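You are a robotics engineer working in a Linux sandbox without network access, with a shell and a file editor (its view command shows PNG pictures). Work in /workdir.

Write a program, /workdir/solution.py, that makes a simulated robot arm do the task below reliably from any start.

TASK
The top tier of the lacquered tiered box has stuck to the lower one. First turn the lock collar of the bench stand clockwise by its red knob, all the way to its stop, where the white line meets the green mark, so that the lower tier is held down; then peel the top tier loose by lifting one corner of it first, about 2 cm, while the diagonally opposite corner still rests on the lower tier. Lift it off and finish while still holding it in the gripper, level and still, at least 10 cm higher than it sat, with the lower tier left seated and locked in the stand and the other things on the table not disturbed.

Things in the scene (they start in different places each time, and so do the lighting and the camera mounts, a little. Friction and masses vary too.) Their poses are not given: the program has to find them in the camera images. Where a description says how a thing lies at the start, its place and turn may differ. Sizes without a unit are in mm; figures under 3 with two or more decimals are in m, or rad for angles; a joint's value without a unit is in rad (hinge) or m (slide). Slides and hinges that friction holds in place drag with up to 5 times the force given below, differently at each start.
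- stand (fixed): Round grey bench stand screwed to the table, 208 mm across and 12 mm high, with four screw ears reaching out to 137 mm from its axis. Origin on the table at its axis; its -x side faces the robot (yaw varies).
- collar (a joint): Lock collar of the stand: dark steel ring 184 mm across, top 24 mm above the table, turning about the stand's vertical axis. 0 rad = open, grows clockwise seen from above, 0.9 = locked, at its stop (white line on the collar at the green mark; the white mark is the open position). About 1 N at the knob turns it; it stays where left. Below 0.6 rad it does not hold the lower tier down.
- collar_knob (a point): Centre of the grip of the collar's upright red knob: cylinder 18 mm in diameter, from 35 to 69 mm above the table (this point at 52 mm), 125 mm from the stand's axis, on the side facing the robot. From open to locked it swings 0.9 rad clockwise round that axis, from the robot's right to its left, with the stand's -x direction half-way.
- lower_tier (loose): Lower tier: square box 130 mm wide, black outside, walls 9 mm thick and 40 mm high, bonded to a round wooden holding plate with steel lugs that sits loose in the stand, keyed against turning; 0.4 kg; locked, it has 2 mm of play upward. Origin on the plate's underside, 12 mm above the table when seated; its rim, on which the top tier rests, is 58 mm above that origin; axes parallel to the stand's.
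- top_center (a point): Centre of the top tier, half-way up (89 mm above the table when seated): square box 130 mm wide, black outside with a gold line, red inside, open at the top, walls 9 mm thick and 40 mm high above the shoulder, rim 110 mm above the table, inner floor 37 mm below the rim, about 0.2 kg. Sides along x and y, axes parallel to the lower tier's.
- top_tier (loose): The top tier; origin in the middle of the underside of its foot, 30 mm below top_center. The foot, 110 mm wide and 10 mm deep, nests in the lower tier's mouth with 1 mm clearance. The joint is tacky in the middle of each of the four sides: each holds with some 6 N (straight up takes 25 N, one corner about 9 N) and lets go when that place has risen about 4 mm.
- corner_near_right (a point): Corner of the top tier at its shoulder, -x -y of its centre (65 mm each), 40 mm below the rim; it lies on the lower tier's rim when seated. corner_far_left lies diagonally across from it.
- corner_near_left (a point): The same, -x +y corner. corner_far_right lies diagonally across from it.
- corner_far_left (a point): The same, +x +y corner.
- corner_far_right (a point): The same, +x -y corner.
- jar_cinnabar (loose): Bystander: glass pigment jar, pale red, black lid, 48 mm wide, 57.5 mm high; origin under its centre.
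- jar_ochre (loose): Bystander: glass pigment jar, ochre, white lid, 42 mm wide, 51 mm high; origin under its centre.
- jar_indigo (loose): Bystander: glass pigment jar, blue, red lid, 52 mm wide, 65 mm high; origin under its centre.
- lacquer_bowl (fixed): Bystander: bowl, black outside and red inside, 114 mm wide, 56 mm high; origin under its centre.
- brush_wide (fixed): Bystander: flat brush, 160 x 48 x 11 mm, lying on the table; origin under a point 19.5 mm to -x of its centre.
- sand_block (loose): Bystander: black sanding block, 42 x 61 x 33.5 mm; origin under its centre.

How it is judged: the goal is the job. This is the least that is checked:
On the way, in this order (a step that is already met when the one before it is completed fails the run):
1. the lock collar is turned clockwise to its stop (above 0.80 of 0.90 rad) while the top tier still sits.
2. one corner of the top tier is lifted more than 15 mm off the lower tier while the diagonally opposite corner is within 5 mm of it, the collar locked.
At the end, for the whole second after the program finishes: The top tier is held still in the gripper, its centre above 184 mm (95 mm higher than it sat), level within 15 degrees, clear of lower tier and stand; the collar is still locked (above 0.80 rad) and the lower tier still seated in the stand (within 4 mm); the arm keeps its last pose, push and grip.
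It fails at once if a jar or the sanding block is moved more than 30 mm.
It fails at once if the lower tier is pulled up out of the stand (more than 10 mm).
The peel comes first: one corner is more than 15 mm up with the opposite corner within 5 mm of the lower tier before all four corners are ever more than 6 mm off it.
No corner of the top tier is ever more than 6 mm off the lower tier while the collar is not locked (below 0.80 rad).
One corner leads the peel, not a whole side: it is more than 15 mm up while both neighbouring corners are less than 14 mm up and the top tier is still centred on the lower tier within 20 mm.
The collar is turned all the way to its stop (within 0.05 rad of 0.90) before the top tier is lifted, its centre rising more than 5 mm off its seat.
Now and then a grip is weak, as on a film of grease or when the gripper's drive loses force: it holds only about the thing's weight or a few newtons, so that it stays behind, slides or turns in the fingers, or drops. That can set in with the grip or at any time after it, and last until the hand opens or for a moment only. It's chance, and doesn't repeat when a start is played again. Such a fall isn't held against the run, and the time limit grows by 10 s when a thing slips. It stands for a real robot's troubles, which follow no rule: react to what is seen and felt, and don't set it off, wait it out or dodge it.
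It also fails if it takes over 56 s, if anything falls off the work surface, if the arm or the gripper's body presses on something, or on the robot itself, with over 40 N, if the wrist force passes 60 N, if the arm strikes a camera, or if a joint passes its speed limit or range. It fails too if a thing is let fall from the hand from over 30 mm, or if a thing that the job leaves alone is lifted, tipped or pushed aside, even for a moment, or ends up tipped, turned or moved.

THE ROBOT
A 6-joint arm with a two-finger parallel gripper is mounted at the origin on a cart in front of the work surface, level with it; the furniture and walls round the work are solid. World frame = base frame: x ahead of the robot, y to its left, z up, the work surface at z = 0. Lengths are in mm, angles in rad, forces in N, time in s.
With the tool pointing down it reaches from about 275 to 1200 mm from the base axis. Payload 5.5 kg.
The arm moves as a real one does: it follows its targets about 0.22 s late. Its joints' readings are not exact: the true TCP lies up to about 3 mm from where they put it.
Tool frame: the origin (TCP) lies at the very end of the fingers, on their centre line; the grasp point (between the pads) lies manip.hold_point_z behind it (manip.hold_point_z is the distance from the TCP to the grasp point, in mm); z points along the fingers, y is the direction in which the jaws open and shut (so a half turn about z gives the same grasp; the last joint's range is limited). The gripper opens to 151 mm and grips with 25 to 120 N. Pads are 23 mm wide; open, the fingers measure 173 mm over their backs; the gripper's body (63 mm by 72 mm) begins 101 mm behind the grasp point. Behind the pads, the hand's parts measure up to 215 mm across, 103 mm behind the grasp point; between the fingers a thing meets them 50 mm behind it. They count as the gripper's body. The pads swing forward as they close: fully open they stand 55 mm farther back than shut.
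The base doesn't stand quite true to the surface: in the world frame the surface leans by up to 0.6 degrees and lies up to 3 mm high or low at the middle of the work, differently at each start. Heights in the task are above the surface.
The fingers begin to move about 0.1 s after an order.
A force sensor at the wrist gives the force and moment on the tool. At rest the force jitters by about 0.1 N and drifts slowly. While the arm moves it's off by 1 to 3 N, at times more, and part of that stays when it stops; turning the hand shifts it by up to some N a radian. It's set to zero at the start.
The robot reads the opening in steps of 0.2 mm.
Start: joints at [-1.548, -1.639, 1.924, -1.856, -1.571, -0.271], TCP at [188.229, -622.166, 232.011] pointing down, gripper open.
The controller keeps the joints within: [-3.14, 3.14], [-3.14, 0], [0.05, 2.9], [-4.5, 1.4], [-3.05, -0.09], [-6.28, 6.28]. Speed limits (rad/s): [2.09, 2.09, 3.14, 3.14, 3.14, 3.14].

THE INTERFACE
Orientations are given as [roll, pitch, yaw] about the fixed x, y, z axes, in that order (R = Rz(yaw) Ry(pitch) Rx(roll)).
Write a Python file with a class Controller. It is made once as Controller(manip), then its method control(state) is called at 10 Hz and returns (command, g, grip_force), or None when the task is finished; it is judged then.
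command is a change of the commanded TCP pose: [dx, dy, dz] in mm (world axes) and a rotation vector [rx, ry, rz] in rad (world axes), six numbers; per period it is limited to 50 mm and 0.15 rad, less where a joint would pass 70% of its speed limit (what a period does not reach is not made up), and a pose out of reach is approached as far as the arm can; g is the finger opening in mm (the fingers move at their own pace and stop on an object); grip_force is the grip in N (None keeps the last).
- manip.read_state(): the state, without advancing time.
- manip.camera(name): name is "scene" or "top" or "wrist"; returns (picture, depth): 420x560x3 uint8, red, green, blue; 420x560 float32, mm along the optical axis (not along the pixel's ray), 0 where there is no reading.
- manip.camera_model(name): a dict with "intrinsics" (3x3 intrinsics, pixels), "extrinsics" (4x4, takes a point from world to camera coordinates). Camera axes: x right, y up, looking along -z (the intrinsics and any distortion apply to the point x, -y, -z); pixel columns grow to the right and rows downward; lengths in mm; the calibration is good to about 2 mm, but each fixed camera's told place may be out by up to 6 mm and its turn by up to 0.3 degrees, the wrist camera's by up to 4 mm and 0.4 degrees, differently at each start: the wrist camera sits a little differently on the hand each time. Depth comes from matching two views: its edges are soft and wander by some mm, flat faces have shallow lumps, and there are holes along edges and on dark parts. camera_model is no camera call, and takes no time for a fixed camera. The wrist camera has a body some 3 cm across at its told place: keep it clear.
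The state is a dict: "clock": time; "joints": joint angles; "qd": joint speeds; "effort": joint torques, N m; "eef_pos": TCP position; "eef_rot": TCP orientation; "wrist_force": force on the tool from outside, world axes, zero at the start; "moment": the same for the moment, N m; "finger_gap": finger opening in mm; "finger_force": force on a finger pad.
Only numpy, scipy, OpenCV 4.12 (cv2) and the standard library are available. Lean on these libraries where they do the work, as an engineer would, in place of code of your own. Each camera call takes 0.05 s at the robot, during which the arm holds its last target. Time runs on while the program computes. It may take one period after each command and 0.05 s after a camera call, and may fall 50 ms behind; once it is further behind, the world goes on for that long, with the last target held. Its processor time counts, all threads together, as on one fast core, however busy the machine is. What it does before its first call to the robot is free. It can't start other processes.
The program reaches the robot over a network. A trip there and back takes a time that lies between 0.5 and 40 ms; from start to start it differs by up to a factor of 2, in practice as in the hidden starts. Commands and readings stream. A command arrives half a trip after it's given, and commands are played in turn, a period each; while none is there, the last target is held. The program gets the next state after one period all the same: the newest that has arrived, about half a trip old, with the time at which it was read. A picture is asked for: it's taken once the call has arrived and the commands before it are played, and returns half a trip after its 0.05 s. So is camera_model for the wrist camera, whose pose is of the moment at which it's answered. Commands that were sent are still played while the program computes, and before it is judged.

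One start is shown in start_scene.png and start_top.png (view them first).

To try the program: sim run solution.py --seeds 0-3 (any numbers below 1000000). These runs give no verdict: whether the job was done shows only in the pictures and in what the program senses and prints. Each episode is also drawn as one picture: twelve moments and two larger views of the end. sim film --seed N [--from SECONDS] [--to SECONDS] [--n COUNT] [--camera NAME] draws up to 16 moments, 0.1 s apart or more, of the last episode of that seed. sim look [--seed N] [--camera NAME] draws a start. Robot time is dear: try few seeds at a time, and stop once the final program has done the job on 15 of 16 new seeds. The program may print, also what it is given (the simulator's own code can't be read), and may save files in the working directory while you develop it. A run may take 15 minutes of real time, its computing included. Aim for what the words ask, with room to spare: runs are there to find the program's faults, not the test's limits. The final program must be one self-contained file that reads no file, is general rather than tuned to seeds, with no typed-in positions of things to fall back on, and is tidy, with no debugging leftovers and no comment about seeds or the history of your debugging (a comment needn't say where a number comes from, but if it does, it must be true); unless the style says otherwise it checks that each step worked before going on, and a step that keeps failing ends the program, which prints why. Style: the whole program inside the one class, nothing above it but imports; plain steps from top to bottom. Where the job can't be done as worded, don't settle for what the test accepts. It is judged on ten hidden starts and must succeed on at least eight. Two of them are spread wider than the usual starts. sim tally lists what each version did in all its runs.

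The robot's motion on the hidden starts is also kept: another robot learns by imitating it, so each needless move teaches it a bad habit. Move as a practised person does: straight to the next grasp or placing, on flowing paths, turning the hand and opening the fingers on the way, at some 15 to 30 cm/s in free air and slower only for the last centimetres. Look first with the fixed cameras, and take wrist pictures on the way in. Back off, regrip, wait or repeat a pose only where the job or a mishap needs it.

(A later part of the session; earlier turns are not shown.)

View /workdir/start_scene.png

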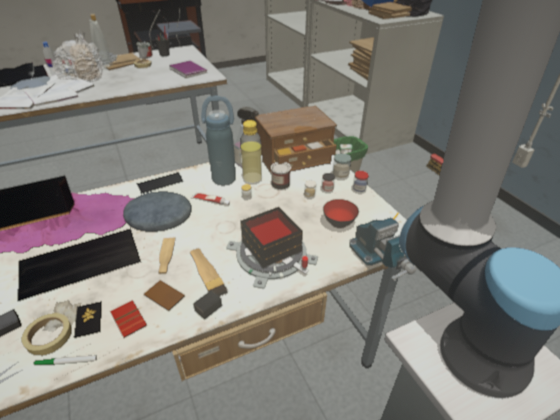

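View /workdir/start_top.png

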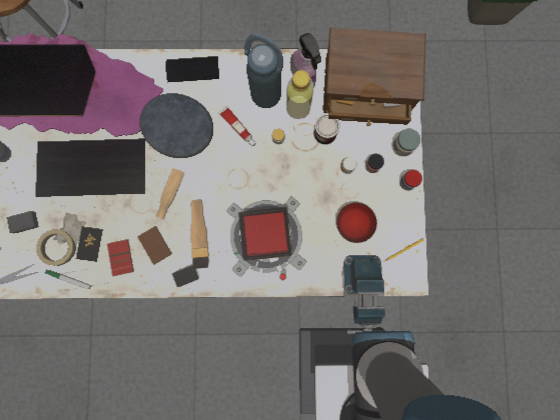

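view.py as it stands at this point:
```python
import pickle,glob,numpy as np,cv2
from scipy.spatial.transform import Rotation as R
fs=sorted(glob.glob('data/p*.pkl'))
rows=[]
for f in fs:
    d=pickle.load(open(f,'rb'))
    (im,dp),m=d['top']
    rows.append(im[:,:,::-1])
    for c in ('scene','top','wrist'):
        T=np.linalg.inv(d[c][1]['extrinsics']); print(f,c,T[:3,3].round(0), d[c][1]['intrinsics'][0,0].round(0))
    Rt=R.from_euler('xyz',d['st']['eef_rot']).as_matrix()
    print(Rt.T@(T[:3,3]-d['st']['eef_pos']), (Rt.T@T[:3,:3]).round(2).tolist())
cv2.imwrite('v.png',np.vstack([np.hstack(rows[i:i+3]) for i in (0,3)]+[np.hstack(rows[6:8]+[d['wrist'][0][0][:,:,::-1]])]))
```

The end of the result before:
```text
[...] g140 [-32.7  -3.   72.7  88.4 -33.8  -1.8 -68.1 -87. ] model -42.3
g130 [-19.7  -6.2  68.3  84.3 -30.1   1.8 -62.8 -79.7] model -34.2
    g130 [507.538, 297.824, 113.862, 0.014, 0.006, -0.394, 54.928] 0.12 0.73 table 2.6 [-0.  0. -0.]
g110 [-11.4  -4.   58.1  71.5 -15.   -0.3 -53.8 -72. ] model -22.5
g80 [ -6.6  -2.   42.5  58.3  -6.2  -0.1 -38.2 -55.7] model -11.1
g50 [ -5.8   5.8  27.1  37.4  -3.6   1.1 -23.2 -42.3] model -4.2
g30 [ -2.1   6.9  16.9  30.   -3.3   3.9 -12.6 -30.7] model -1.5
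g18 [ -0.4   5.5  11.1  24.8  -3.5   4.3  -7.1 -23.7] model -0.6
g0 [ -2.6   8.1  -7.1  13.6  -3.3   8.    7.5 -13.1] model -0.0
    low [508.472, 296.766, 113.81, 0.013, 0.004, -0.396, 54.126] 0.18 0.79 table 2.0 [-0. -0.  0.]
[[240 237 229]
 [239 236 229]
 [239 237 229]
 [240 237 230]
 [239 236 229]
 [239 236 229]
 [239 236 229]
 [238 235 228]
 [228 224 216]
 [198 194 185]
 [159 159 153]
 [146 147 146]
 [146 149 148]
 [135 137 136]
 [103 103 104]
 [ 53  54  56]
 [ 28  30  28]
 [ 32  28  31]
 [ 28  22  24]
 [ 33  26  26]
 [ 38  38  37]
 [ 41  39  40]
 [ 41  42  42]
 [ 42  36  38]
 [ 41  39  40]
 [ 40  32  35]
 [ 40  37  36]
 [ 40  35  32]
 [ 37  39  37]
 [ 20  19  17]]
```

```bash
cd /workdir; cat > solution.py <<'E'
import cv2
import numpy as np
from scipy.optimize import least_squares
from scipy.spatial.transform import Rotation
from scipy.special import comb


class Controller:
    """Locks the stand's collar, peels the top tier off by one corner and holds it up.

    Units are mm, rad, N and s. Poses are 4x4 matrices. The tier's frame lies in the
    middle of its rim, z up, with -x towards the knob's side of the stand.
    """

    PERIOD = 0.1
    UP = np.array([0.0, 0.0, 1.0])

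    # The box and the stand.
    RIM_HEIGHT = 110.0
    HALF_WIDTH = 65.0
    HALF_INSIDE = 56.0
    FLOOR_DEPTH = 37.0
    SHOULDER_DEPTH = 40.0
    KNOB_RADIUS = 125.0
    KNOB_DEPTH = 58.0           # knob's centre below the rim
    KNOB_WIDTH = 18.0
    LOCKED = 0.9

    # The hand.
    OPEN = 151.0
    FINGER_LINK = 80.0          # the pads swing on links of this length
    HAND_ROW = 300              # the hand fills the wrist picture from this row down

    # The job.
    KNOB_GRIP = 25.0
    TIER_GRIP = 70.0
    PAD_OVERLAP = 30.0          # fingertips below the rim
    STOP_FORCE = 10.0
    PEEL_HEIGHT = 22.0
    LIFT_HEIGHT = 118.0
    TRIES = 4

    class Failure(Exception):
        """A step that cannot be completed."""

    def __init__(self, manip):
        self.manip = manip
        self.state = manip.read_state()
        self.target = self.hand()
        self.velocity = np.zeros(3)
        self.gap, self.grip = self.OPEN, self.KNOB_GRIP
        self.steps = self.job()

    def control(self, state):
        self.state = state
        try:
            return next(self.steps, None)
        except self.Failure as failure:
            print("Stopped:", failure)
            return None

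    # ------------------------------------------------------------------ the job

    def job(self):
        seat, collar = self.survey()
        seat, collar = yield from self.fly_in(seat, collar)

        for _ in range(self.TRIES):
            at_stop = yield from self.turn_collar(seat, collar)
            seat, collar = yield from self.rise_over_box(seat)
            if collar > self.LOCKED - (0.04 if at_stop else 0.02):
                break
            print(f"The collar stands at {collar:.2f} rad; turning it again.")
        else:
            raise self.Failure("the collar does not reach its stop")

        for _ in range(self.TRIES):
            seat = yield from self.grasp_tier(seat)
            peeled, tier = yield from self.peel(seat)
            if peeled:
                break
            print("The tier slipped during the peel; gripping it again.")
            yield from self.set_down(tier, seat)
            seat = self.upright(self.see_tier(self.look("wrist"), seat))
        else:
            raise self.Failure("the top tier does not peel loose")

        for _ in range(self.TRIES):
            held, tier = yield from self.lift(tier, seat)
            if held:
                print("Done: the top tier is held clear of the locked lower tier.")
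                return
            print("The tier slipped during the lift; gripping it again.")
            if self.gripping():
                yield from self.set_down(tier, seat)
            tier = yield from self.find_loose_tier(seat)
            tier = yield from self.grasp_tier(tier)
        raise self.Failure("the top tier keeps slipping out of the fingers")

    def survey(self):
        """Find the box and the knob with a fixed camera, and note the wrist camera's mount."""
        wrist = self.manip.camera_model("wrist")
        self.wrist_lens = wrist["intrinsics"]
        self.wrist_mount = np.linalg.inv(wrist["extrinsics"] @ self.hand())
        for name in ("top", "scene"):
            view = self.look(name)
            for guess in self.tier_candidates(view):
                try:
                    seat = self.upright(self.see_tier(view, guess), always=True)
                    collar = self.see_collar(view, seat)
                except self.Failure:
                    continue
                # A square looks the same every quarter turn: the knob tells its -x side.
                quarters = np.round((collar - 0.3) / (np.pi / 2))
                return seat @ self.frame(turn=-self.UP * quarters * np.pi / 2), collar - quarters * np.pi / 2
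        raise self.Failure("the fixed cameras do not show the box and its knob")

    def fly_in(self, seat, collar):
        """Swing round to the stand and measure box and knob from close by on the way."""
        start = self.target[:3, 3]
        lookout = self.knob_grasp(seat, collar) @ self.frame([45, 60, -165])
        end = lookout[:3, 3]
        middle = (start + end)[:2] / 2
        middle *= max(1.0, 0.9 * np.linalg.norm(end[:2]) / np.linalg.norm(middle))
        height = max(start[2], end[2] + 50)
        before = (lookout @ self.frame([25, 110, -55]))[:3, 3]
        yield from self.glide(lookout, [[*middle, height], before], speed=300, end_speed=170)
        view = self.look("wrist")
        seat = self.upright(self.see_tier(view, seat), always=True)
        return seat, self.see_collar(view, seat)

    def turn_collar(self, seat, collar):
        """Grip the knob and swing it round the stand's axis; True if the stop was felt."""
        grasp = self.knob_grasp(seat, collar)
        self.gap, self.grip = 42.0, self.KNOB_GRIP
        above = grasp[:3, 3]
        yield from self.glide(grasp, [above + 130 * self.UP, above + 70 * self.UP], speed=220, settle=True)
        self.gap = self.KNOB_WIDTH - 8
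        yield from self.wait(0.2)
        unloaded = self.state["wrist_force"].copy()
        yield from self.wait(0.2)
        if not self.gripping(self.KNOB_WIDTH):
            return False

        radial, speed = 0.0, 0.0
        while collar < self.LOCKED + 0.12:
            force = self.target[:3, :3].T @ (self.state["wrist_force"] - unloaded)
            remaining = (self.LOCKED - collar) * self.KNOB_RADIUS
            if force[1] > (self.STOP_FORCE if remaining < 15 else 2 * self.STOP_FORCE):
                return True
            speed = min(speed + 40, 110, max(15, 3.5 * (remaining - 4)))
            collar += speed * self.PERIOD / self.KNOB_RADIUS
            radial += self.give(force[0])
            yield self.command(self.knob_grasp(seat, collar) @ self.frame([radial, 0, 0]))
        return False

    def rise_over_box(self, seat):
        """Let go of the knob and arc over the box, checking both on the way."""
        self.gap = self.OPEN
        yield from self.wait(0.2)
        lookout = self.tier_grasp(seat) @ self.frame([-55, -15, -78], self.UP * 0.1)
        start = self.target[:3, 3]
        corner = [start[0], start[1], lookout[2, 3]]
        yield from self.glide(lookout, [corner], speed=200, end_speed=120)
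        view = self.look("wrist")
        seat = self.upright(self.see_tier(view, seat), always=True)
        return seat, self.see_collar(view, seat)

    def grasp_tier(self, tier):
        """Grip the tier across two opposite walls; returns its pose as seen from the grip."""
        grasp = self.tier_grasp(tier)
        for _ in range(self.TRIES):
            self.gap, self.grip = self.OPEN, self.KNOB_GRIP
            rise = np.clip((self.target[:3, 3] - grasp[:3, 3]) @ tier[:3, 2], 0, None)
            above = [grasp[:3, 3] + share * rise * tier[:3, 2] for share in (1.0, 0.7)]
            yield from self.glide(grasp, above, speed=160, settle=True)

            # Close gently, following the first pad to touch, then tighten.
            unloaded = self.state["wrist_force"].copy()
            for self.gap, self.grip in ((139, 25), (135, 25), (132, 25), (129, 25), (120, 25), (120, 25),
                                        (120, self.TIER_GRIP), (120, self.TIER_GRIP)):
                force = self.target[:3, :3].T @ (self.state["wrist_force"] - unloaded)
                yield self.command(self.target @ self.frame([0, self.give(force[1]), 0]))
            tier = self.see_tier(self.look("wrist"), tier)
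            if self.gripping():
                return tier
            grasp = self.tier_grasp(self.upright(tier))
        raise self.Failure("the fingers do not close on the top tier")

    def peel(self, seat):
        """Tip the tier about its far left corner; True if the near right one came up."""
        pivot = (seat @ [self.HALF_WIDTH, self.HALF_WIDTH, -self.SHOULDER_DEPTH, 1])[:3]
        axis = seat[:3, :3] @ np.array([-1.0, 1.0, 0.0]) / np.sqrt(2)
        angle = np.arcsin(self.PEEL_HEIGHT / (2 * np.sqrt(2) * self.HALF_WIDTH))
        start = self.target
        for share in 0.5 - 0.5 * np.cos(np.linspace(0, np.pi, 12)[1:]):
            tipping = self.frame(pivot, axis * angle * share) @ self.frame(-pivot)
            yield self.command(tipping @ start)
        yield from self.wait(0.1)
        tier = self.see_tier(self.look("wrist"), tipping @ seat)
        lead, left, right, opposite = (self.corners(tier) - self.corners(seat))[:, 2]
        return self.gripping() and lead > 18 and max(left, right) < 14.5 and opposite < 4, tier

    def lift(self, tier, seat):
        """Raise and level the tier; True if it then hangs firm, level and high enough."""
        for _ in range(3):
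            in_hand = np.linalg.inv(self.hand()) @ tier
            goal = self.upright(tier, always=True)
            goal[2, 3] = seat[2, 3] + self.LIFT_HEIGHT
            yield from self.glide(goal @ np.linalg.inv(in_hand), speed=160, accel=300, until=lambda: not self.gripping())
            yield from self.wait(0.2)
            if not self.gripping():
                break
            tier = self.see_tier(self.look("wrist"), self.hand() @ in_hand)
            slide = np.linalg.norm(self.corners(tier) - self.corners(self.hand() @ in_hand), axis=1).max()
            if slide < 4:
                return True, tier
            off_grasp = np.linalg.inv(self.tier_grasp(tier)) @ self.hand()
            if np.linalg.norm(off_grasp[:3, 3]) > 14 or self.tilt(off_grasp) > 0.15:
                break
        return False, tier

    def set_down(self, tier, seat):
        """Lower the slipping tier onto its seat, stopping when it bears, and open the hand."""
        goal = seat @ np.linalg.inv(tier) @ self.hand()
        if tier[2, 3] - seat[2, 3] > 25:
            near = self.frame(16 * self.UP) @ goal
            yield from self.glide(near, speed=150, accel=300, until=lambda: not self.gripping())
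        unloaded = self.state["wrist_force"][2]
        if self.gripping():
            yield from self.glide(goal, speed=25, until=lambda: self.state["wrist_force"][2] > unloaded + 8)
        self.gap = self.OPEN
        yield from self.wait(0.4)

    def find_loose_tier(self, seat):
        """Open the hand and find where the tier has come to rest."""
        self.gap = self.OPEN
        yield from self.wait(0.4)
        for rise in (0, 120, 240):
            lookout = self.frame(rise * self.UP) @ self.tier_grasp(seat)
            if rise and lookout[2, 3] > self.target[2, 3]:
                yield from self.glide(lookout, speed=200)
                yield from self.wait(0.2)
            view = self.look("wrist")
            for guess in [seat, *self.tier_candidates(view, seat)]:
                try:
                    return self.upright(self.see_tier(view, guess))
                except self.Failure:
                    continue
        raise self.Failure("the fallen tier is not to be seen standing upright")

    # ------------------------------------------------------------------ seeing

    def look(self, name):
        """Take a picture: its red patches, its depth, the lens and the camera's pose."""
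        before = self.manip.read_state()
        picture, depth = self.manip.camera(name)
        self.state = self.manip.read_state()
        if name == "wrist":
            # The arm may be moving, and the picture is 0.05 s older than the last state.
            share = np.clip(1 - 0.05 / max(self.state["clock"] - before["clock"], 0.05), 0, 1)
            lens, pose = self.wrist_lens, self.between(self.hand(before), self.hand(), share) @ self.wrist_mount
            picture, depth = picture[:self.HAND_ROW], depth[:self.HAND_ROW]
        else:
            model = self.manip.camera_model(name)
            lens, pose = model["intrinsics"], np.linalg.inv(model["extrinsics"])
        r, g, b = cv2.split(cv2.GaussianBlur(picture, (3, 3), 0.7).astype(np.float32))
        redness = r - np.maximum(g, b)
        red = (redness > 0.27 * r + 5) & (np.abs(g - b) < 0.6 * redness)
        _, labels, stats, centres = cv2.connectedComponentsWithStats(red.astype(np.uint8))
        return dict(labels=labels, areas=stats[:, cv2.CC_STAT_AREA], centres=centres, depth=depth, lens=lens, pose=pose)

    def rays(self, view, columns, rows):
        """World directions of pixels, of unit length along the optical axis."""
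        lens = view["lens"]
        x, y = (columns - lens[0, 2]) / lens[0, 0], (rows - lens[1, 2]) / lens[1, 1]
        return np.column_stack([x, -y, -np.ones_like(x)]) @ view["pose"][:3, :3].T

    def points(self, view, mask, count):
        """About count world points from a mask's depth readings, and their pixels."""
        rows, columns = np.nonzero(mask & (view["depth"] > 0))
        stride = max(1, len(rows) // count)
        rows, columns = rows[::stride], columns[::stride]
        return view["pose"][:3, 3] + self.rays(view, columns, rows) * view["depth"][rows, columns, None], (rows, columns)

    def tier_candidates(self, view, like=None):
        """Rough poses of the red patches that have the size and shape of the tier's inside."""
        eye, found = view["pose"][:3, 3], []
        for label in np.nonzero(view["areas"][1:] > 300)[0] + 1:
            cloud, (rows, columns) = self.points(view, view["labels"] == label, 1500)
            if len(cloud) < 100:
                continue
            rim = np.percentile(cloud[:, 2], 25) + self.FLOOR_DEPTH
            rays = self.rays(view, columns, rows)
            outline = (eye + rays * (rim - eye[2]) / rays[:, 2:])[:, :2].astype(np.float32)
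            centre, sides, degrees = cv2.minAreaRect(outline)
            misfit = np.abs(np.array(sides) - 2 * self.HALF_INSIDE).max()
            filled = cv2.contourArea(cv2.convexHull(outline)) / max(sides[0] * sides[1], 1)
            if misfit < 25 and filled > 0.85 and (like is not None or abs(rim - self.RIM_HEIGHT) < 25):
                near = 0 if like is None else self.yaw(like)
                yaw = near + (np.radians(degrees) - near + np.pi / 4) % (np.pi / 2) - np.pi / 4
                found.append((misfit, self.frame([*centre, rim], self.UP * yaw)))
        return [pose for _, pose in sorted(found, key=lambda entry: entry[0])]

    def see_tier(self, view, guess):
        """Fit the tier's pose to the outline and the depth of its red inside."""
        cloud, pixels = self.points(view, view["labels"] > 0, 3000)
        near = np.abs((cloud - guess[:3, 3]) @ guess[:3, :3] + [0, 0, 25]).max(axis=1) < self.HALF_WIDTH
        if near.sum() < 100:
            raise self.Failure("the top tier is not where it should be")
        mask = (view["labels"] == np.bincount(view["labels"][pixels][near]).argmax()).astype(np.uint8)
        contours, _ = cv2.findContours(mask, cv2.RETR_EXTERNAL, cv2.CHAIN_APPROX_NONE)
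        edge = max(contours, key=len)[:, 0]
        edge = edge[((edge > 1) & (edge < np.array(mask.shape[::-1]) - 2)).all(axis=1)]
        rays = self.rays(view, *edge[::max(1, len(edge) // 200)].T)
        cloud, _ = self.points(view, cv2.erode(mask, np.ones((7, 7))) > 0, 200)
        if len(rays) < 50 or len(cloud) < 50:
            raise self.Failure("too little of the top tier is in view")

        def misfit(x):
            pose = guess @ self.frame(x[:3], x[3:6] / 100)
            eye, along = (view["pose"][:3, 3] - pose[:3, 3]) @ pose[:3, :3], rays @ pose[:3, :3]
            on_rim = eye[:2] - along[:, :2] * eye[2] / along[:, 2:]
            inside = (cloud - pose[:3, 3]) @ pose[:3, :3]
            to_wall = self.HALF_INSIDE - np.abs(inside[:, :2]).max(axis=1)
            # x[6] is how far blur has drawn the red outline in from the rim's edge.
            return np.r_[np.abs(on_rim).max(axis=1) - self.HALF_INSIDE + x[6],
                         0.5 * np.minimum(inside[:, 2] + self.FLOOR_DEPTH, to_wall), 0.5 * x[6]]

        fit = least_squares(misfit, np.zeros(7), loss="soft_l1", f_scale=0.7, ftol=1e-4, max_nfev=40)
        if np.percentile(np.abs(fit.fun[:len(rays)]), 75) > 2.0 or abs(fit.x[6]) > 4:
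            raise self.Failure("the red patch in view does not have the top tier's shape")
        return guess @ self.frame(fit.x[:3], fit.x[3:6] / 100)

    def see_collar(self, view, seat):
        """The collar's angle, from the small red patch on the knob's circle."""
        eye, rays = view["pose"][:3, 3], self.rays(view, *view["centres"].T)
        distance = (seat[2, 3] - self.KNOB_DEPTH - eye[2]) / rays[:, 2]
        offset = eye + rays * distance[:, None] - seat[:3, 3]
        size = view["areas"] * (distance / view["lens"][0, 0]) ** 2
        error = np.abs(np.hypot(offset[:, 0], offset[:, 1]) - self.KNOB_RADIUS)
        error[(size < 120) | (size > 1100) | (offset[:, 0] > 0)] = np.inf
        if error.min() > 15:
            raise self.Failure("the collar's knob is not to be seen")
        x, y, _ = offset[error.argmin()] @ seat[:3, :3]
        return self.LOCKED / 2 + np.arctan2(y, -x)

    # ------------------------------------------------------------------ moving

    def command(self, pose):
        """The command that takes the commanded pose to the given one."""
        step = pose[:3, 3] - self.target[:3, 3]
        turn = Rotation.from_matrix(pose[:3, :3] @ self.target[:3, :3].T).as_rotvec()
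        self.target, self.velocity = pose, step / self.PERIOD
        return np.r_[step, turn], float(self.gap), float(self.grip)

    def wait(self, seconds):
        for _ in range(round(seconds / self.PERIOD)):
            yield self.command(self.target)

    def glide(self, goal, via=(), speed=200.0, end_speed=0.0, accel=500.0, settle=False, until=None):
        """Follow a Bezier curve to the goal, carrying on from the present velocity."""
        start, first_speed = self.target, np.linalg.norm(self.velocity)
        knots = np.array([start[:3, 3], start[:3, 3] + 0.2 * self.velocity, *via, goal[:3, 3]])
        u, k = np.linspace(0, 1, 200)[:, None], np.arange(len(knots))
        path = (comb(k[-1], k) * u ** k * (1 - u) ** (k[-1] - k)) @ knots
        angle = Rotation.from_matrix(goal[:3, :3] @ start[:3, :3].T).magnitude()
        pieces = np.hypot(np.linalg.norm(np.diff(path, axis=0), axis=1), 100 * angle / len(path)) + 1e-6
        along = np.r_[0, np.cumsum(pieces)]
        left = along[-1] - along
        pace = np.sqrt(np.minimum(first_speed ** 2 + 2 * accel * along, end_speed ** 2 + 2 * accel * left))
        pace = np.minimum(pace, np.minimum(speed, 30 + 6 * left) if settle else speed)
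        times = np.r_[0, np.cumsum(2 * pieces / (pace[1:] + pace[:-1]))]
        for time in np.linspace(0, times[-1], int(np.ceil(times[-1] / self.PERIOD)) + 1)[1:]:
            if until is not None and until():
                break
            done = np.interp(time, times, along) / along[-1]
            pose = self.between(start, goal, np.sin(done * np.pi / 2) ** (1 if first_speed > 30 else 1.5))
            pose[:3, 3] = [np.interp(time, times, column) for column in path.T]
            yield self.command(pose)
        if end_speed == 0:
            self.velocity = np.zeros(3)

    def give(self, force):
        """How far to yield in one period to a force, beyond the sensor's error."""
        return np.clip(0.03 * (force - np.clip(force, -2, 2)), -1, 1)

    def gripping(self, width=2 * HALF_WIDTH):
        return abs(self.state["finger_gap"] - width) < 4

    # ------------------------------------------------------------------ geometry

    def hand(self, state=None):
        state = state or self.state
        return self.frame(state["eef_pos"], Rotation.from_euler("xyz", state["eef_rot"]).as_rotvec())

    def knob_grasp(self, seat, collar):
        """Hand pointing down on the knob, jaws along its path, camera towards the box."""
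        spoke = seat @ self.frame(turn=self.UP * (self.LOCKED / 2 - collar))
        return spoke @ self.frame([-self.KNOB_RADIUS, 0, -self.KNOB_DEPTH - 9], [np.pi, 0, 0])

    def tier_grasp(self, tier):
        """Hand over the tier's middle, lower by as much as the spread pads stand back."""
        back = self.FINGER_LINK - np.sqrt(self.FINGER_LINK ** 2 - self.HALF_WIDTH ** 2)
        return tier @ self.frame([0, 0, -self.PAD_OVERLAP - back], [np.pi, 0, 0])

    def corners(self, tier):
        """Shoulder corners: near right, near left, far right, far left."""
        w, z = self.HALF_WIDTH, -self.SHOULDER_DEPTH
        return np.array([[-w, -w, z], [-w, w, z], [w, -w, z], [w, w, z]]) @ tier[:3, :3].T + tier[:3, 3]

    def upright(self, pose, always=False):
        """The pose set level, unless it leans by more than the cameras' error."""
        return self.frame(pose[:3, 3], self.UP * self.yaw(pose)) if always or self.tilt(pose) < 0.035 else pose

    def between(self, a, b, share):
        turn = Rotation.from_matrix(a[:3, :3].T @ b[:3, :3]).as_rotvec()
        return a @ self.frame(share * (b[:3, 3] - a[:3, 3]) @ a[:3, :3], share * turn)

    @staticmethod
    def frame(position=(0, 0, 0), turn=(0, 0, 0)):
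        pose = np.eye(4)
        pose[:3, :3], pose[:3, 3] = cv2.Rodrigues(np.array(turn, float))[0], position
        return pose

    @staticmethod
    def yaw(pose):
        return np.arctan2(pose[1, 0] - pose[0, 1], pose[0, 0] + pose[1, 1])

    @staticmethod
    def tilt(pose):
        return np.arccos(np.clip(pose[2, 2], -1, 1))
E
cat > offline.py <<'E'
import pickle,glob,numpy as np,time
from solution import Controller
np.set_printoptions(precision=3,suppress=True,linewidth=200)
class M:
    def __init__(s,d): s.d=d
    def read_state(s): return s.d['st']
    def camera(s,n): return s.d[n][0]
    def camera_model(s,n): return s.d[n][1]
for f in sorted(glob.glob('data/p*.pkl')):
    c=Controller(M(pickle.load(open(f,'rb'))))
    t=time.process_time(); seat,col=c.survey(); print(f,seat[:3,3],round(c.yaw(seat),3),round(col,3),round(time.process_time()-t,3), len(c.tier_candidates(c.look('top'))),end=' | ')
    v=c.look('scene')
    for g in c.tier_candidates(v):
        try: s=c.upright(c.see_tier(v,g),True); print(s[:3,3],round(c.yaw(s),3),round(c.see_collar(v,s),3),end='')
        except Exception as e: print(e,end='')
    print()
E
python3 offline.py
```

```text
data/p0_862.pkl [511.586 296.965 109.957] -0.39 0.254 0.024 1 | [500.581 294.427 108.389] -0.375 0.251
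data/p1_897.pkl [523.499 267.269 112.521] -0.332 0.175 0.019 1 | [510.31  275.727 107.564] -0.332 0.138
data/p2_898.pkl [488.311 255.484 109.497] 0.066 0.112 0.019 1 | [486.544 264.83  107.467] 0.074 0.079
data/p3_892.pkl [589.47  266.099 107.99 ] 0.355 0.219 0.023 1 | [595.171 260.645 103.334] 0.349 0.154
data/p4_899.pkl [587.129 174.779 107.166] -0.341 0.269 0.023 1 | the red patch in view does not have the top tier's shape
data/p5_927.pkl [627.086 229.704 116.829] -0.175 0.2 0.015 1 | 
data/p6_930.pkl [496.03  311.271 122.295] -0.094 0.032 0.019 1 | [501.976 321.734 111.208] -0.124 -0.079
data/p7_933.pkl [573.378 327.614 114.772] -0.22 0.096 0.02 1 | the red patch in view does not have the top tier's shape
```

```bash
cd /workdir; cat > dev_tail.py <<'E'

import pickle, os, time
np.set_printoptions(precision=2, suppress=True, linewidth=200)
Base = Controller
class Controller(Base):
    def __init__(s, m):
        s.log=[]; s.views=[]; s.phase=''
        super().__init__(m)
    def control(s, st):
        t=time.process_time()
        out=super().control(st)
        g=s.steps; names=[]
        while g is not None and hasattr(g,'gi_code'): names.append(g.gi_code.co_name); g=g.gi_yieldfrom
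        s.phase='/'.join(names[1:])
        s.log.append((st,s.target.copy(),s.gap,s.grip,s.phase,time.process_time()-t))
        if out is None:
            tag='%d_%d'%(time.time(),os.getpid()); print('LOG',tag)
            pickle.dump((s.log,s.views),open('/workdir/data/r%s.pkl'%tag,'wb'))
        return s.fault(out) if out is not None else None
    def fault(s,out): return out
    def look(s,n):
        v=super().look(n); s.views.append((n,v,s.state)); return v
    def see_tier(s,v,g):
        r=super().see_tier(v,g)
        print('%.1f tier'%s.state['clock'],r[:3,3],'yaw %.3f tilt %.3f'%(s.yaw(r),s.tilt(r)),'dcorner z',(s.corners(r)-s.corners(g))[:,2],'d',r[:3,3]-g[:3,3])
        return r
    def see_collar(s,v,g):
        r=super().see_collar(v,g); print('   collar %.3f'%r); return r
E
cat > show.py <<'E'
import pickle,sys,glob,numpy as np
np.set_printoptions(precision=1,suppress=True,linewidth=200,floatmode='fixed')
f=glob.glob('data/r*%s.pkl'%sys.argv[1])[0] if len(sys.argv)>1 and sys.argv[1]!='-' else sorted(glob.glob('data/r*.pkl'))[-1]
log,views=pickle.load(open(f,'rb'))
t0,t1=(float(sys.argv[2]),float(sys.argv[3])) if len(sys.argv)>2 else (0,99)
p=None
for st,T,g,F,ph,cpu in log:
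    v=0 if p is None else np.linalg.norm(st['eef_pos']-p['eef_pos'])/max(st['clock']-p['clock'],1e-3); p=st
    if t0<=st['clock']<=t1: print('%5.2f'%st['clock'],st['eef_pos'],'v%3.0f'%v,'lag',(T[:3,3]-st['eef_pos'])@T[:3,:3],'F',st['wrist_force']@T[:3,:3],'g %.1f/%.0f ff %.0f'%(st['finger_gap'],g,st['finger_force']),ph,'%.0fms'%(cpu*1e3) if cpu>.02 else '')
E
cat solution.py dev_tail.py > dev.py; sim run dev.py --seeds 0-0; python3 show.py
```

```text
seed 0: ran (14.4 s)
  peaks (forces smoothed over 0.04 s; joint_speed as a share of its limit): {'wrist_N': 57.98, 'joint_speed': 0.38}
  printed:
    0.1 tier [511.63 296.79 110.05] yaw -0.389 tilt 0.071 dcorner z [-3.91  4.98 -1.28  7.61] d [-0.   -0.19  1.75]
       collar 0.256
    3.7 tier [506.46 295.73 114.77] yaw -0.393 tilt 0.013 dcorner z [5.23 5.81 3.64 4.22] d [-5.18 -1.06  4.72]
       collar 0.275
    8.3 tier [505.36 298.71 112.96] yaw -0.397 tilt 0.016 dcorner z [-2.38 -0.5  -3.11 -1.22] d [-1.1   2.97 -1.81]
       collar 0.899
    10.2 tier [509.02 295.56 113.55] yaw -0.396 tilt 0.017 dcorner z [ 0.45  2.12 -0.94  0.74] d [ 3.66 -3.14  0.59]
    11.5 tier [512.72 297.22 122.52] yaw -0.393 tilt 0.108 dcorner z [-2.8 -2.3 -1.3 -0.8] d [-1.39 -0.24 -1.75]
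    13.1 tier [512.74 297.22 229.74] yaw -0.394 tilt 0.007 dcorner z [ 0.03 -0.35 -0.7  -1.07] d [ 0.17  0.04 -0.52]
    Done: the top tier is held clear of the locked lower tier.
    LOG 1799217323_1106
seed 0 drawn, picture: /workdir/pics/film_10_0.png
1 run
 0.00 [ 188.2 -622.2  232.0] v  0 lag [-0.7 -0.7 -0.1] F [0.0 0.0 0.0] g 150.7/151 ff 0 fly_in/glide 47ms
 0.19 [ 188.2 -622.2  232.0] v  0 lag [-5.4 -4.8 -0.4] F [-0.0 -0.0 -0.0] g 150.7/151 ff 0 fly_in/glide 
 0.29 [ 188.4 -621.9  232.0] v  3 lag [-13.6 -12.3  -1.1] F [0.5 0.2 0.1] g 150.7/151 ff 0 fly_in/glide 
 0.39 [ 189.2 -620.0  232.1] v 20 lag [-24.2 -22.1  -1.9] F [ 0.4  1.0 -0.3] g 150.7/151 ff 0 fly_in/glide 
 0.49 [ 191.6 -615.0  232.4] v 55 lag [-35.6 -33.1  -2.7] F [ 0.4  0.5 -0.0] g 150.7/151 ff 0 fly_in/glide 
 0.59 [ 195.7 -606.1  233.0] v 99 lag [-46.9 -45.0  -3.4] F [0.2 1.4 0.6] g 150.7/151 ff 0 fly_in/glide 
 0.69 [ 201.8 -592.7  233.9] v147 lag [-56.1 -56.3  -4.0] F [0.1 1.3 0.1] g 150.7/151 ff 0 fly_in/glide 
 0.79 [ 209.7 -575.0  235.1] v195 lag [-61.4 -64.8  -4.2] F [0.0 1.0 0.6] g 150.7/151 ff 0 fly_in/glide 
 0.89 [ 219.2 -553.2  236.5] v238 lag [-63.1 -70.7  -4.0] F [0.7 1.1 1.0] g 150.7/151 ff 0 fly_in/glide 
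 0.99 [ 229.6 -528.6  237.9] v267 lag [-62.5 -74.7  -3.8] F [-0.3  0.2  0.4] g 150.7/151 ff 0 fly_in/glide 
 1.09 [ 240.2 -502.5  239.4] v282 lag [-60.6 -77.7  -3.5] F [-0.1  0.3 -0.0] g 150.7/151 ff 0 fly_in/glide 
 1.19 [ 250.8 -475.7  240.7] v289 lag [-58.0 -80.3  -3.2] F [ 0.2 -0.0  0.1] g 150.7/151 ff 0 fly_in/glide 
 1.29 [ 261.2 -448.5  241.9] v292 lag [-55.0 -82.7  -3.0] F [-0.3  1.2  0.1] g 150.7/151 ff 0 fly_in/glide 
 1.39 [ 271.5 -421.1  243.1] v293 lag [-51.7 -84.9  -2.7] F [-0.7 -0.4  0.3] g 150.7/151 ff 0 fly_in/glide 
 1.49 [ 281.4 -393.5  244.1] v293 lag [-48.3 -86.9  -2.4] F [-0.3 -0.5 -0.2] g 150.7/151 ff 0 fly_in/glide 
 1.59 [ 291.2 -365.8  245.1] v294 lag [-44.7 -88.8  -2.2] F [-1.1 -0.1 -0.5] g 150.7/151 ff 0 fly_in/glide 
 1.69 [ 300.6 -338.0  245.9] v294 lag [-41.1 -90.6  -1.9] F [0.1 0.5 0.5] g 150.7/151 ff 0 fly_in/glide 
 1.79 [ 309.9 -310.2  246.7] v294 lag [-37.5 -92.1  -1.5] F [-1.2  0.5  0.5] g 150.7/151 ff 0 fly_in/glide 
 1.89 [ 318.9 -282.2  247.3] v294 lag [-34.0 -93.5  -1.2] F [ 0.5 -0.4 -0.2] g 150.7/151 ff 0 fly_in/glide 
 1.99 [ 327.6 -254.2  247.9] v294 lag [-30.5 -94.7  -0.9] F [-0.4 -0.2 -0.2] g 150.7/151 ff 0 fly_in/glide 
 2.09 [ 336.0 -226.0  248.3] v294 lag [-27.1 -95.8  -0.5] F [-0.3  0.1  0.1] g 150.7/151 ff 0 fly_in/glide 
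 2.19 [ 344.2 -197.9  248.5] v293 lag [-24.0 -96.6  -0.0] F [-1.0  0.4  0.2] g 150.7/151 ff 0 fly_in/glide 
 2.29 [ 352.1 -169.6  248.7] v293 lag [-21.0 -97.4   0.5] F [ 0.0 -0.4 -0.4] g 150.7/151 ff 0 fly_in/glide 
 2.39 [ 359.7 -141.3  248.7] v293 lag [-18.3 -98.0   1.1] F [-0.6  1.0  0.4] g 150.7/151 ff 0 fly_in/glide 
 2.49 [ 367.0 -112.9  248.6] v293 lag [-15.8 -98.5   1.8] F [-1.4  0.5  0.4] g 150.7/151 ff 0 fly_in/glide 
 2.59 [373.9 -84.5 248.2] v293 lag [-13.7 -98.9   2.6] F [-1.2  0.8 -0.1] g 150.7/151 ff 0 fly_in/glide 
 2.69 [380.6 -56.0 247.7] v292 lag [-11.9 -99.2   3.6] F [-0.9  0.4  0.1] g 150.7/151 ff 0 fly_in/glide 
 2.79 [386.9 -27.5 247.0] v292 lag [-10.6 -99.4   4.8] F [-0.2 -0.1  0.8] g 150.7/151 ff 0 fly_in/glide 
 2.89 [392.8   1.1 245.9] v292 lag [ -9.6 -99.5   6.1] F [-0.3  1.3 -0.6] g 150.7/151 ff 0 fly_in/glide 
 2.99 [398.4  29.8 244.6] v292 lag [ -9.2 -99.5   7.8] F [-0.4  1.6 -0.3] g 150.7/151 ff 0 fly_in/glide 
 3.09 [403.5  58.5 242.9] v292 lag [ -9.3 -99.4   9.9] F [-0.7 -1.2 -0.5] g 150.7/151 ff 0 fly_in/glide 
 3.19 [408.3  87.2 240.7] v292 lag [-10.0 -99.0  12.5] F [-0.6  1.0 -0.5] g 150.7/151 ff 0 fly_in/glide 
 3.29 [412.5 116.0 237.9] v292 lag [-11.2 -97.3  15.9] F [-0.2  0.4  0.1] g 150.7/151 ff 0 fly_in/glide 
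 3.39 [416.2 144.7 234.3] v292 lag [-12.5 -90.7  19.1] F [-1.1  0.8 -0.5] g 150.7/151 ff 0 fly_in/glide 
 3.49 [419.1 173.1 229.8] v289 lag [-13.2 -79.3  21.7] F [-0.4 -0.7  0.5] g 150.7/151 ff 0 fly_in/glide 
 3.59 [421.1 199.8 224.2] v274 lag [-16.8 -69.4  24.1] F [-1.0 -0.6 -0.2] g 150.7/42 ff 0 turn_collar/glide 
 3.77 [421.9 236.1 213.7] v216 lag [-21.1 -48.3  24.0] F [-0.4  0.0 -0.2] g 150.7/42 ff 0 turn_collar/glide 
 3.87 [421.2 250.4 208.5] v153 lag [-28.4 -45.5  32.5] F [ 0.3  0.2 -0.1] g 143.6/42 ff 0 turn_collar/glide 
 3.97 [418.3 265.6 201.5] v170 lag [-31.6 -39.1  42.4] F [-0.3  0.3 -0.1] g 130.8/42 ff 0 turn_collar/glide 
 4.07 [412.9 280.6 191.8] v187 lag [-29.7 -30.3  51.9] F [-0.3  0.4 -1.6] g 114.2/42 ff 0 turn_collar/glide 
 4.17 [406.2 293.9 179.2] v195 lag [-24.3 -21.5  59.5] F [-0.7  0.9 -0.6] g 94.8/42 ff 0 turn_collar/glide 
 4.27 [399.8 304.4 163.7] v198 lag [-17.8 -13.9  64.7] F [-0.6  0.4 -0.6] g 76.6/42 ff 0 turn_collar/glide 
 4.37 [394.4 312.0 145.9] v200 lag [-11.8  -8.2  66.0] F [-1.7 -0.2  0.2] g 60.5/42 ff 0 turn_collar/glide 
 4.47 [390.5 317.0 126.7] v203 lag [-7.1 -4.3 61.5] F [-1.2 -0.8  0.7] g 44.5/42 ff 0 turn_collar/glide 
 4.57 [388.0 320.0 107.1] v200 lag [-4.1 -1.9 51.6] F [-0.4 -0.3  0.7] g 42.0/42 ff 0 turn_collar/glide 
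 4.67 [386.3 321.5  88.8] v184 lag [-2.1 -0.8 38.8] F [-0.5  0.9  1.0] g 42.0/42 ff 0 turn_collar/glide 
 4.77 [385.4 322.2  73.6] v152 lag [-1.0 -0.3 25.8] F [-1.2  1.2  0.5] g 42.0/42 ff 0 turn_collar/glide 
 4.87 [384.9 322.5  62.5] v112 lag [-0.5 -0.1 14.7] F [-0.3  0.5  0.4] g 42.0/10 ff 0 turn_collar/wait 
 4.97 [384.5 322.6  55.0] v 74 lag [-0.1 -0.1  7.3] F [-0.5  0.3  0.4] g 42.0/10 ff 0 turn_collar/wait 
 5.07 [384.4 322.7  51.0] v 40 lag [-0.0 -0.1  3.3] F [-0.5  0.5  0.8] g 31.7/10 ff 0 turn_collar/wait 
 5.17 [384.4 322.7  49.2] v 19 lag [-0.0 -0.1  1.4] F [-11.4   5.3 -28.5] g 16.1/10 ff 25 turn_collar/wait 
 5.27 [384.6 323.3  49.2] v  6 lag [-0.6 -3.4  1.4] F [-17.5   5.1 -33.3] g 16.1/10 ff 26 turn_collar 
 5.37 [384.7 323.5  49.1] v  3 lag [ -1.6 -11.1   1.3] F [-19.7   6.7 -37.8] g 16.1/10 ff 26 turn_collar 
 5.47 [385.0 324.7  49.1] v 12 lag [ -3.4 -20.9   1.3] F [-19.0   8.7 -38.2] g 16.1/10 ff 26 turn_collar 
 5.57 [385.7 328.2  49.0] v 36 lag [ -5.1 -28.1   1.3] F [-16.8   9.9 -36.7] g 16.1/10 ff 26 turn_collar 
 5.67 [387.4 334.7  49.1] v 66 lag [ -6.4 -32.4   1.3] F [-14.8   9.0 -34.3] g 16.1/10 ff 26 turn_collar 
 5.77 [390.2 343.2  49.1] v 90 lag [ -6.8 -33.7   1.3] F [-13.6   9.3 -32.0] g 16.1/10 ff 26 turn_collar 
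 5.87 [394.1 352.5  49.1] v102 lag [ -5.9 -30.4   1.3] F [-12.7   8.7 -29.6] g 16.1/10 ff 25 turn_collar 
 5.97 [398.9 361.9  49.1] v105 lag [ -4.4 -24.5   1.4] F [-11.2   6.2 -28.1] g 16.1/10 ff 25 turn_collar 
 6.07 [403.9 370.1  49.2] v 96 lag [ -3.1 -18.0   1.4] F [ -9.2   5.0 -24.8] g 16.1/10 ff 25 turn_collar 
 6.17 [408.2 376.3  49.2] v 76 lag [ -2.2 -12.3   1.4] F [ -5.0   4.9 -22.9] g 16.1/10 ff 24 turn_collar 
 6.27 [411.6 380.7  49.2] v 56 lag [-1.6 -8.3  1.5] F [ -1.8   4.7 -21.4] g 16.1/10 ff 24 turn_collar 
 6.37 [414.1 383.6  49.2] v 39 lag [-1.3 -6.0  1.5] F [  0.7   4.1 -21.0] g 16.1/10 ff 24 turn_collar 
 6.47 [415.9 385.7  49.2] v 27 lag [-1.1 -4.8  1.5] F [  1.7   4.2 -20.8] g 16.1/10 ff 24 turn_collar 
 6.57 [417.4 387.2  49.2] v 21 lag [-1.0 -4.2  1.5] F [  2.4   4.4 -20.5] g 16.1/10 ff 24 turn_collar 
 6.67 [418.6 388.5  49.2] v 18 lag [-0.9 -4.0  1.4] F [  2.7   3.6 -20.6] g 16.1/10 ff 24 turn_collar 
 6.77 [419.7 389.6  49.2] v 16 lag [-0.8 -3.9  1.4] F [  2.4   4.1 -20.6] g 16.1/10 ff 24 turn_collar 
 6.87 [420.9 390.7  49.2] v 16 lag [-0.8 -3.8  1.4] F [  2.0   3.8 -21.2] g 16.1/10 ff 24 turn_collar 
 6.97 [422.0 391.8  49.2] v 16 lag [-0.8 -3.8  1.4] F [  1.8   4.1 -21.0] g 16.1/10 ff 24 turn_collar 
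 7.07 [423.2 392.8  49.2] v 15 lag [-0.7 -3.8  1.4] F [  1.4   4.1 -21.3] g 16.1/10 ff 24 turn_collar 
 7.17 [424.0 393.6  49.1] v 12 lag [-0.6 -2.6  1.3] F [  1.0  15.5 -33.4] g 16.3/151 ff 26 rise_over_box/wait 
 7.27 [424.5 394.0  48.9] v  6 lag [-0.6 -2.1  1.2] F [  1.0  32.8 -50.4] g 16.3/151 ff 29 rise_over_box/wait 
 7.37 [425.0 395.0  48.2] v 13 lag [-0.2 -1.0 -0.3] F [-0.4 -0.3  0.1] g 26.5/151 ff 0 rise_over_box/glide 
 7.47 [425.4 395.5  47.9] v  7 lag [ 0.3 -0.4 -6.4] F [-0.2  0.2  0.0] g 42.6/151 ff 0 rise_over_box/glide 
 7.57 [425.5 395.6  48.0] v  2 lag [  1.9   0.2 -17.3] F [-0.2  0.0  0.2] g 58.6/151 ff 0 rise_over_box/glide 
 7.67 [425.6 395.5  49.8] v 18 lag [  5.8   1.6 -31.2] F [-0.6  0.3  0.9] g 74.5/151 ff 0 rise_over_box/glide 
 7.77 [425.8 395.0  54.8] v 51 lag [ 12.7   4.9 -43.3] F [-1.0  0.1  0.6] g 90.6/151 ff 0 rise_over_box/glide 
 7.87 [426.8 393.5  64.1] v 95 lag [ 21.5  10.7 -48.6] F [-0.7 -0.2 -0.0] g 106.6/151 ff 0 rise_over_box/glide 
 7.97 [429.0 390.0  77.1] v136 lag [ 31.0  18.3 -46.0] F [-1.1 -0.2 -0.3] g 122.5/151 ff 0 rise_over_box/glide 
 8.07 [432.7 383.8  91.8] v164 lag [ 38.9  25.3 -36.5] F [-1.9 -0.8 -0.1] g 137.1/151 ff 0 rise_over_box/glide 
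 8.17 [438.1 374.5 105.5] v175 lag [ 41.2  27.6 -23.9] F [-1.9  0.4 -0.9] g 148.4/151 ff 0 rise_over_box/glide 
 8.27 [444.9 362.3 116.3] v176 lag [ 42.1  26.9 -13.6] F [-0.3 -0.1 -0.5] g 150.7/151 ff 0 grasp_tier/glide 28ms
 8.44 [456.2 341.4 126.1] v147 lag [36.5 17.1 -2.0] F [-0.6  1.0 -0.4] g 150.7/151 ff 0 grasp_tier/glide 
 8.54 [461.5 332.4 128.1] v106 lag [40.6 12.8  6.7] F [-1.0  0.3 -0.0] g 150.7/151 ff 0 grasp_tier/glide 
 8.64 [469.1 323.3 128.7] v119 lag [37.9  8.0 19.4] F [-0.4  1.6 -0.2] g 150.7/151 ff 0 grasp_tier/glide 
 8.74 [478.6 314.8 126.7] v129 lag [29.3  4.2 31.8] F [ 0.2  0.2 -1.0] g 150.7/151 ff 0 grasp_tier/glide 
 8.84 [488.1 308.2 121.0] v129 lag [19.1  2.0 40.9] F [-0.4  0.5 -0.3] g 150.7/151 ff 0 grasp_tier/glide 
 8.94 [495.7 303.8 111.4] v130 lag [10.8  0.9 45.1] F [-0.5  1.1 -0.4] g 150.7/151 ff 0 grasp_tier/glide 
 9.04 [500.6 301.2  99.0] v135 lag [ 5.4  0.5 42.0] F [-0.3  0.7 -0.8] g 150.7/151 ff 0 grasp_tier/glide 
 9.14 [503.3 299.9  85.6] v138 lag [ 2.4  0.3 33.9] F [ 0.2  0.2 -0.3] g 150.7/151 ff 0 grasp_tier/glide 
 9.24 [504.5 299.2  73.0] v127 lag [ 1.0  0.1 23.4] F [-0.4  0.1  0.8] g 150.7/151 ff 0 grasp_tier/glide 
 9.34 [505.0 298.9  63.0] v 99 lag [ 0.5  0.0 13.4] F [-0.2  0.0  0.6] g 150.7/139 ff 0 grasp_tier 
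 9.44 [505.1 298.8  56.3] v 67 lag [ 0.2 -0.0  6.7] F [-0.8  0.1 -0.0] g 150.7/135 ff 0 grasp_tier 
 9.54 [505.2 298.7  52.6] v 37 lag [ 0.1 -0.1  3.0] F [-0.4  0.3  0.7] g 143.6/132 ff 0 grasp_tier 
 9.64 [505.2 298.7  50.9] v 18 lag [ 0.1 -0.1  1.3] F [-0.1  0.5  0.0] g 135.2/129 ff 0 grasp_tier 
 9.74 [505.4 298.8  50.2] v  7 lag [-0.0  0.1  0.6] F [-0.8 -0.5 -1.1] g 132.1/120 ff 0 grasp_tier 
 9.84 [506.0 298.9  50.5] v  6 lag [-0.5  0.4  0.9] F [ -3.7   1.0 -11.5] g 129.6/120 ff 37 grasp_tier 
 9.94 [506.0 298.9  50.5] v  0 lag [-0.5  0.4  0.9] F [ -4.9   2.0 -15.1] g 129.6/120 ff 37 grasp_tier 
10.04 [506.7 299.0  51.1] v  9 lag [-1.1  0.8  1.5] F [ -5.2   1.5 -23.6] g 128.6/120 ff 105 grasp_tier 
10.14 [506.7 299.1  51.1] v  0 lag [-1.1  0.9  1.2] F [ -5.5   1.7 -23.9] g 128.6/120 ff 105 peel 23ms
10.32 [506.7 299.0  51.1] v  0 lag [-1.3  1.0  0.6] F [ -5.6   1.8 -23.9] g 128.6/120 ff 105 peel 
10.43 [506.6 299.1  51.1] v  1 lag [-1.3  1.2 -0.4] F [ -4.5   1.2 -20.5] g 128.6/120 ff 105 peel 
10.53 [506.5 299.1  51.2] v  2 lag [-1.4  1.4 -1.7] F [ -2.7   1.4 -13.8] g 128.6/120 ff 107 peel 
10.62 [506.2 299.1  51.5] v  4 lag [-1.5  1.6 -2.9] F [-0.8 -1.7 -7.6] g 128.6/120 ff 112 peel 
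10.72 [506.0 298.9  52.2] v  8 lag [-1.6  1.7 -3.7] F [-0.2 -1.8 -6.2] g 128.6/120 ff 113 peel 
10.82 [505.6 298.7  53.2] v 11 lag [-1.6  1.7 -4.3] F [ 0.8 -0.9 -2.6] g 128.4/120 ff 115 peel 
10.93 [505.1 298.6  54.3] v 12 lag [-1.4  1.6 -4.5] F [ 2.9 -3.4  3.8] g 128.4/120 ff 119 peel 
11.03 [504.9 298.3  55.8] v 15 lag [-1.4  1.4 -4.2] F [ 1.3 -1.5 -5.0] g 128.4/120 ff 120 peel 
11.12 [504.6 298.3  57.4] v 16 lag [-1.2  1.3 -3.2] F [-1.8 -1.1 -4.3] g 128.4/120 ff 120 peel 
11.22 [504.3 298.2  58.7] v 14 lag [-0.8  1.0 -2.2] F [-2.1 -0.7 -3.6] g 128.4/120 ff 120 peel 
11.32 [504.0 298.1  59.8] v 11 lag [-0.5  0.7 -1.2] F [-2.5 -0.5 -3.0] g 128.4/120 ff 120 peel/wait 
11.43 [503.9 298.0  60.5] v  8 lag [-0.4  0.6 -1.3] F [-2.1 -0.5 -2.7] g 128.4/120 ff 120 lift/glide 30ms
11.61 [503.7 298.0  61.2] v  4 lag [-0.4  0.6 -4.4] F [-2.5 -0.7 -3.0] g 128.4/120 ff 120 lift/glide 
11.71 [503.7 297.9  61.4] v  3 lag [ -0.5   0.7 -10.6] F [-1.5 -0.8 -1.2] g 128.4/120 ff 121 lift/glide 
11.81 [503.4 297.8  62.5] v 11 lag [ -0.2   0.6 -18.7] F [-0.8  0.6  2.0] g 128.4/120 ff 120 lift/glide 
11.91 [503.4 297.7  65.5] v 30 lag [  0.0   0.4 -27.5] F [ 0.1 -0.0  2.8] g 128.4/120 ff 120 lift/glide 
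12.01 [503.8 297.8  71.1] v 56 lag [  0.5   0.0 -36.2] F [-0.2  0.4  3.6] g 128.4/120 ff 120 lift/glide 
12.11 [504.4 298.0  79.2] v 82 lag [  1.2  -0.5 -43.0] F [-0.1  0.1  3.1] g 128.4/120 ff 120 lift/glide 
12.21 [505.1 298.2  89.9] v107 lag [  1.9  -0.9 -46.6] F [-0.1  0.7  2.6] g 128.4/120 ff 120 lift/glide 
12.31 [506.0 298.5 102.7] v128 lag [  2.1  -1.2 -45.7] F [-0.3  0.2  2.7] g 128.4/120 ff 120 lift/glide 
12.41 [506.9 298.8 116.5] v138 lag [  2.0  -1.2 -41.1] F [-1.4 -0.0  2.6] g 128.4/120 ff 120 lift/glide 
12.51 [507.8 299.1 130.0] v135 lag [  1.7  -1.0 -34.2] F [-1.4 -0.4  2.6] g 128.4/120 ff 120 lift/glide 
12.61 [508.6 299.4 142.0] v121 lag [  1.3  -0.7 -26.1] F [-1.3 -0.2  2.0] g 128.4/120 ff 120 lift/glide 
12.71 [509.2 299.6 151.9] v 99 lag [  0.9  -0.5 -17.5] F [-0.6  0.9  1.8] g 128.4/120 ff 120 lift/glide 
12.81 [509.6 299.7 159.4] v 75 lag [  0.5  -0.3 -10.0] F [-0.8  0.1  1.9] g 128.4/120 ff 120 lift/wait 
12.91 [509.9 299.8 164.3] v 50 lag [ 0.3 -0.2 -5.1] F [-0.5  0.4  2.2] g 128.4/120 ff 120 lift/wait 
13.01 [510.0 299.8 167.0] v 27 lag [ 0.2 -0.1 -2.4] F [-0.2  0.5  2.1] g 128.4/120 ff 120  23ms
```

View /workdir/pics/film_10_0.png

```bash
cd /workdir; sim film --seed 0 --from 4.8 --to 7.8 --n 12 --camera wrist
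```

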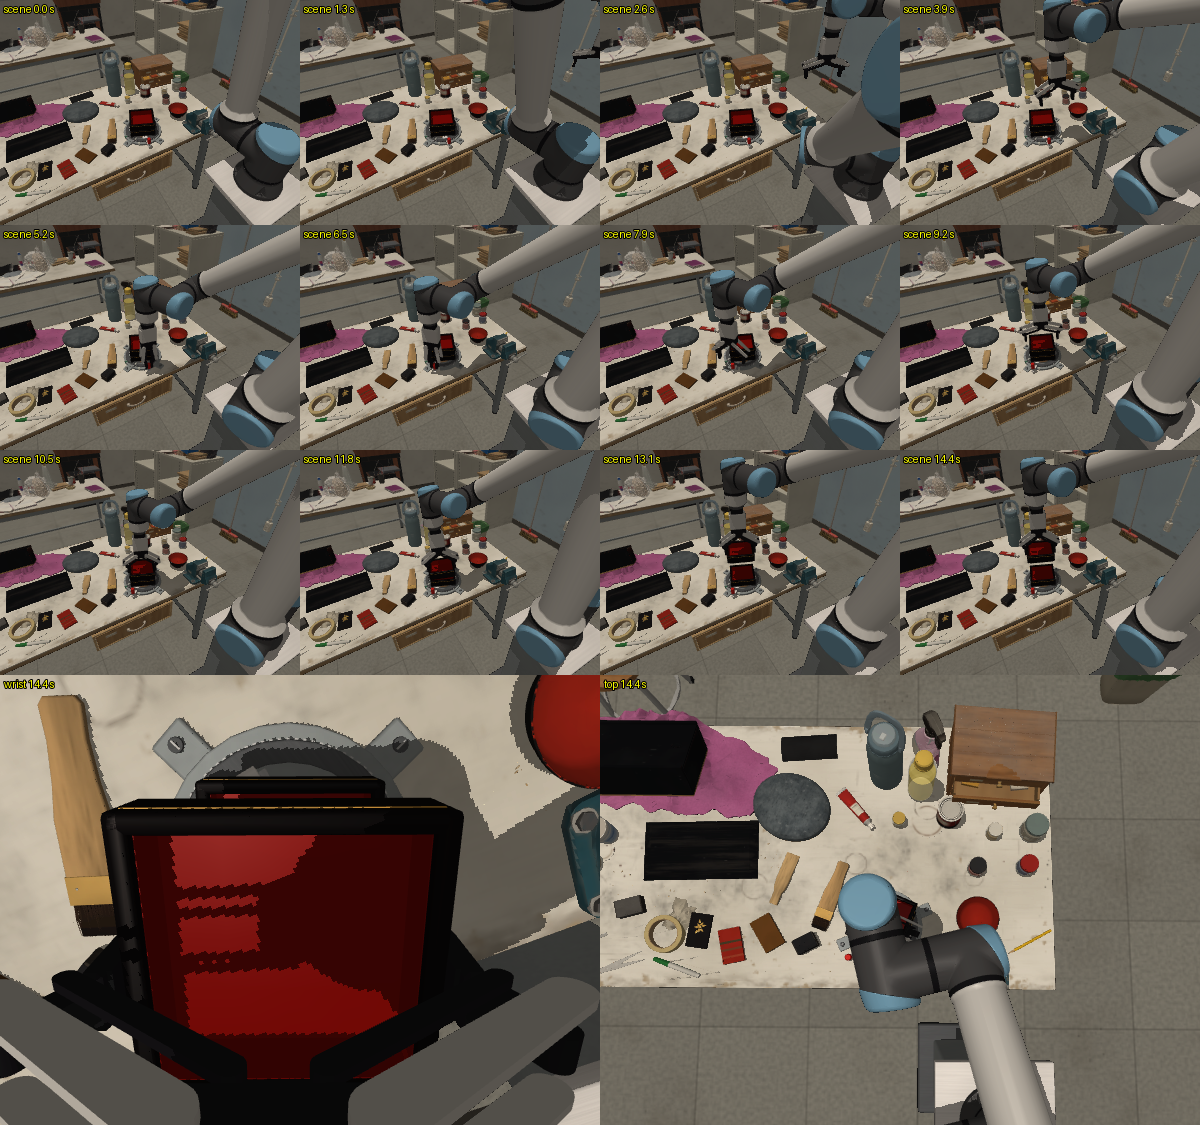

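```text
picture: /workdir/pics/part_0_0.png
```

View /workdir/pics/part_0_0.png

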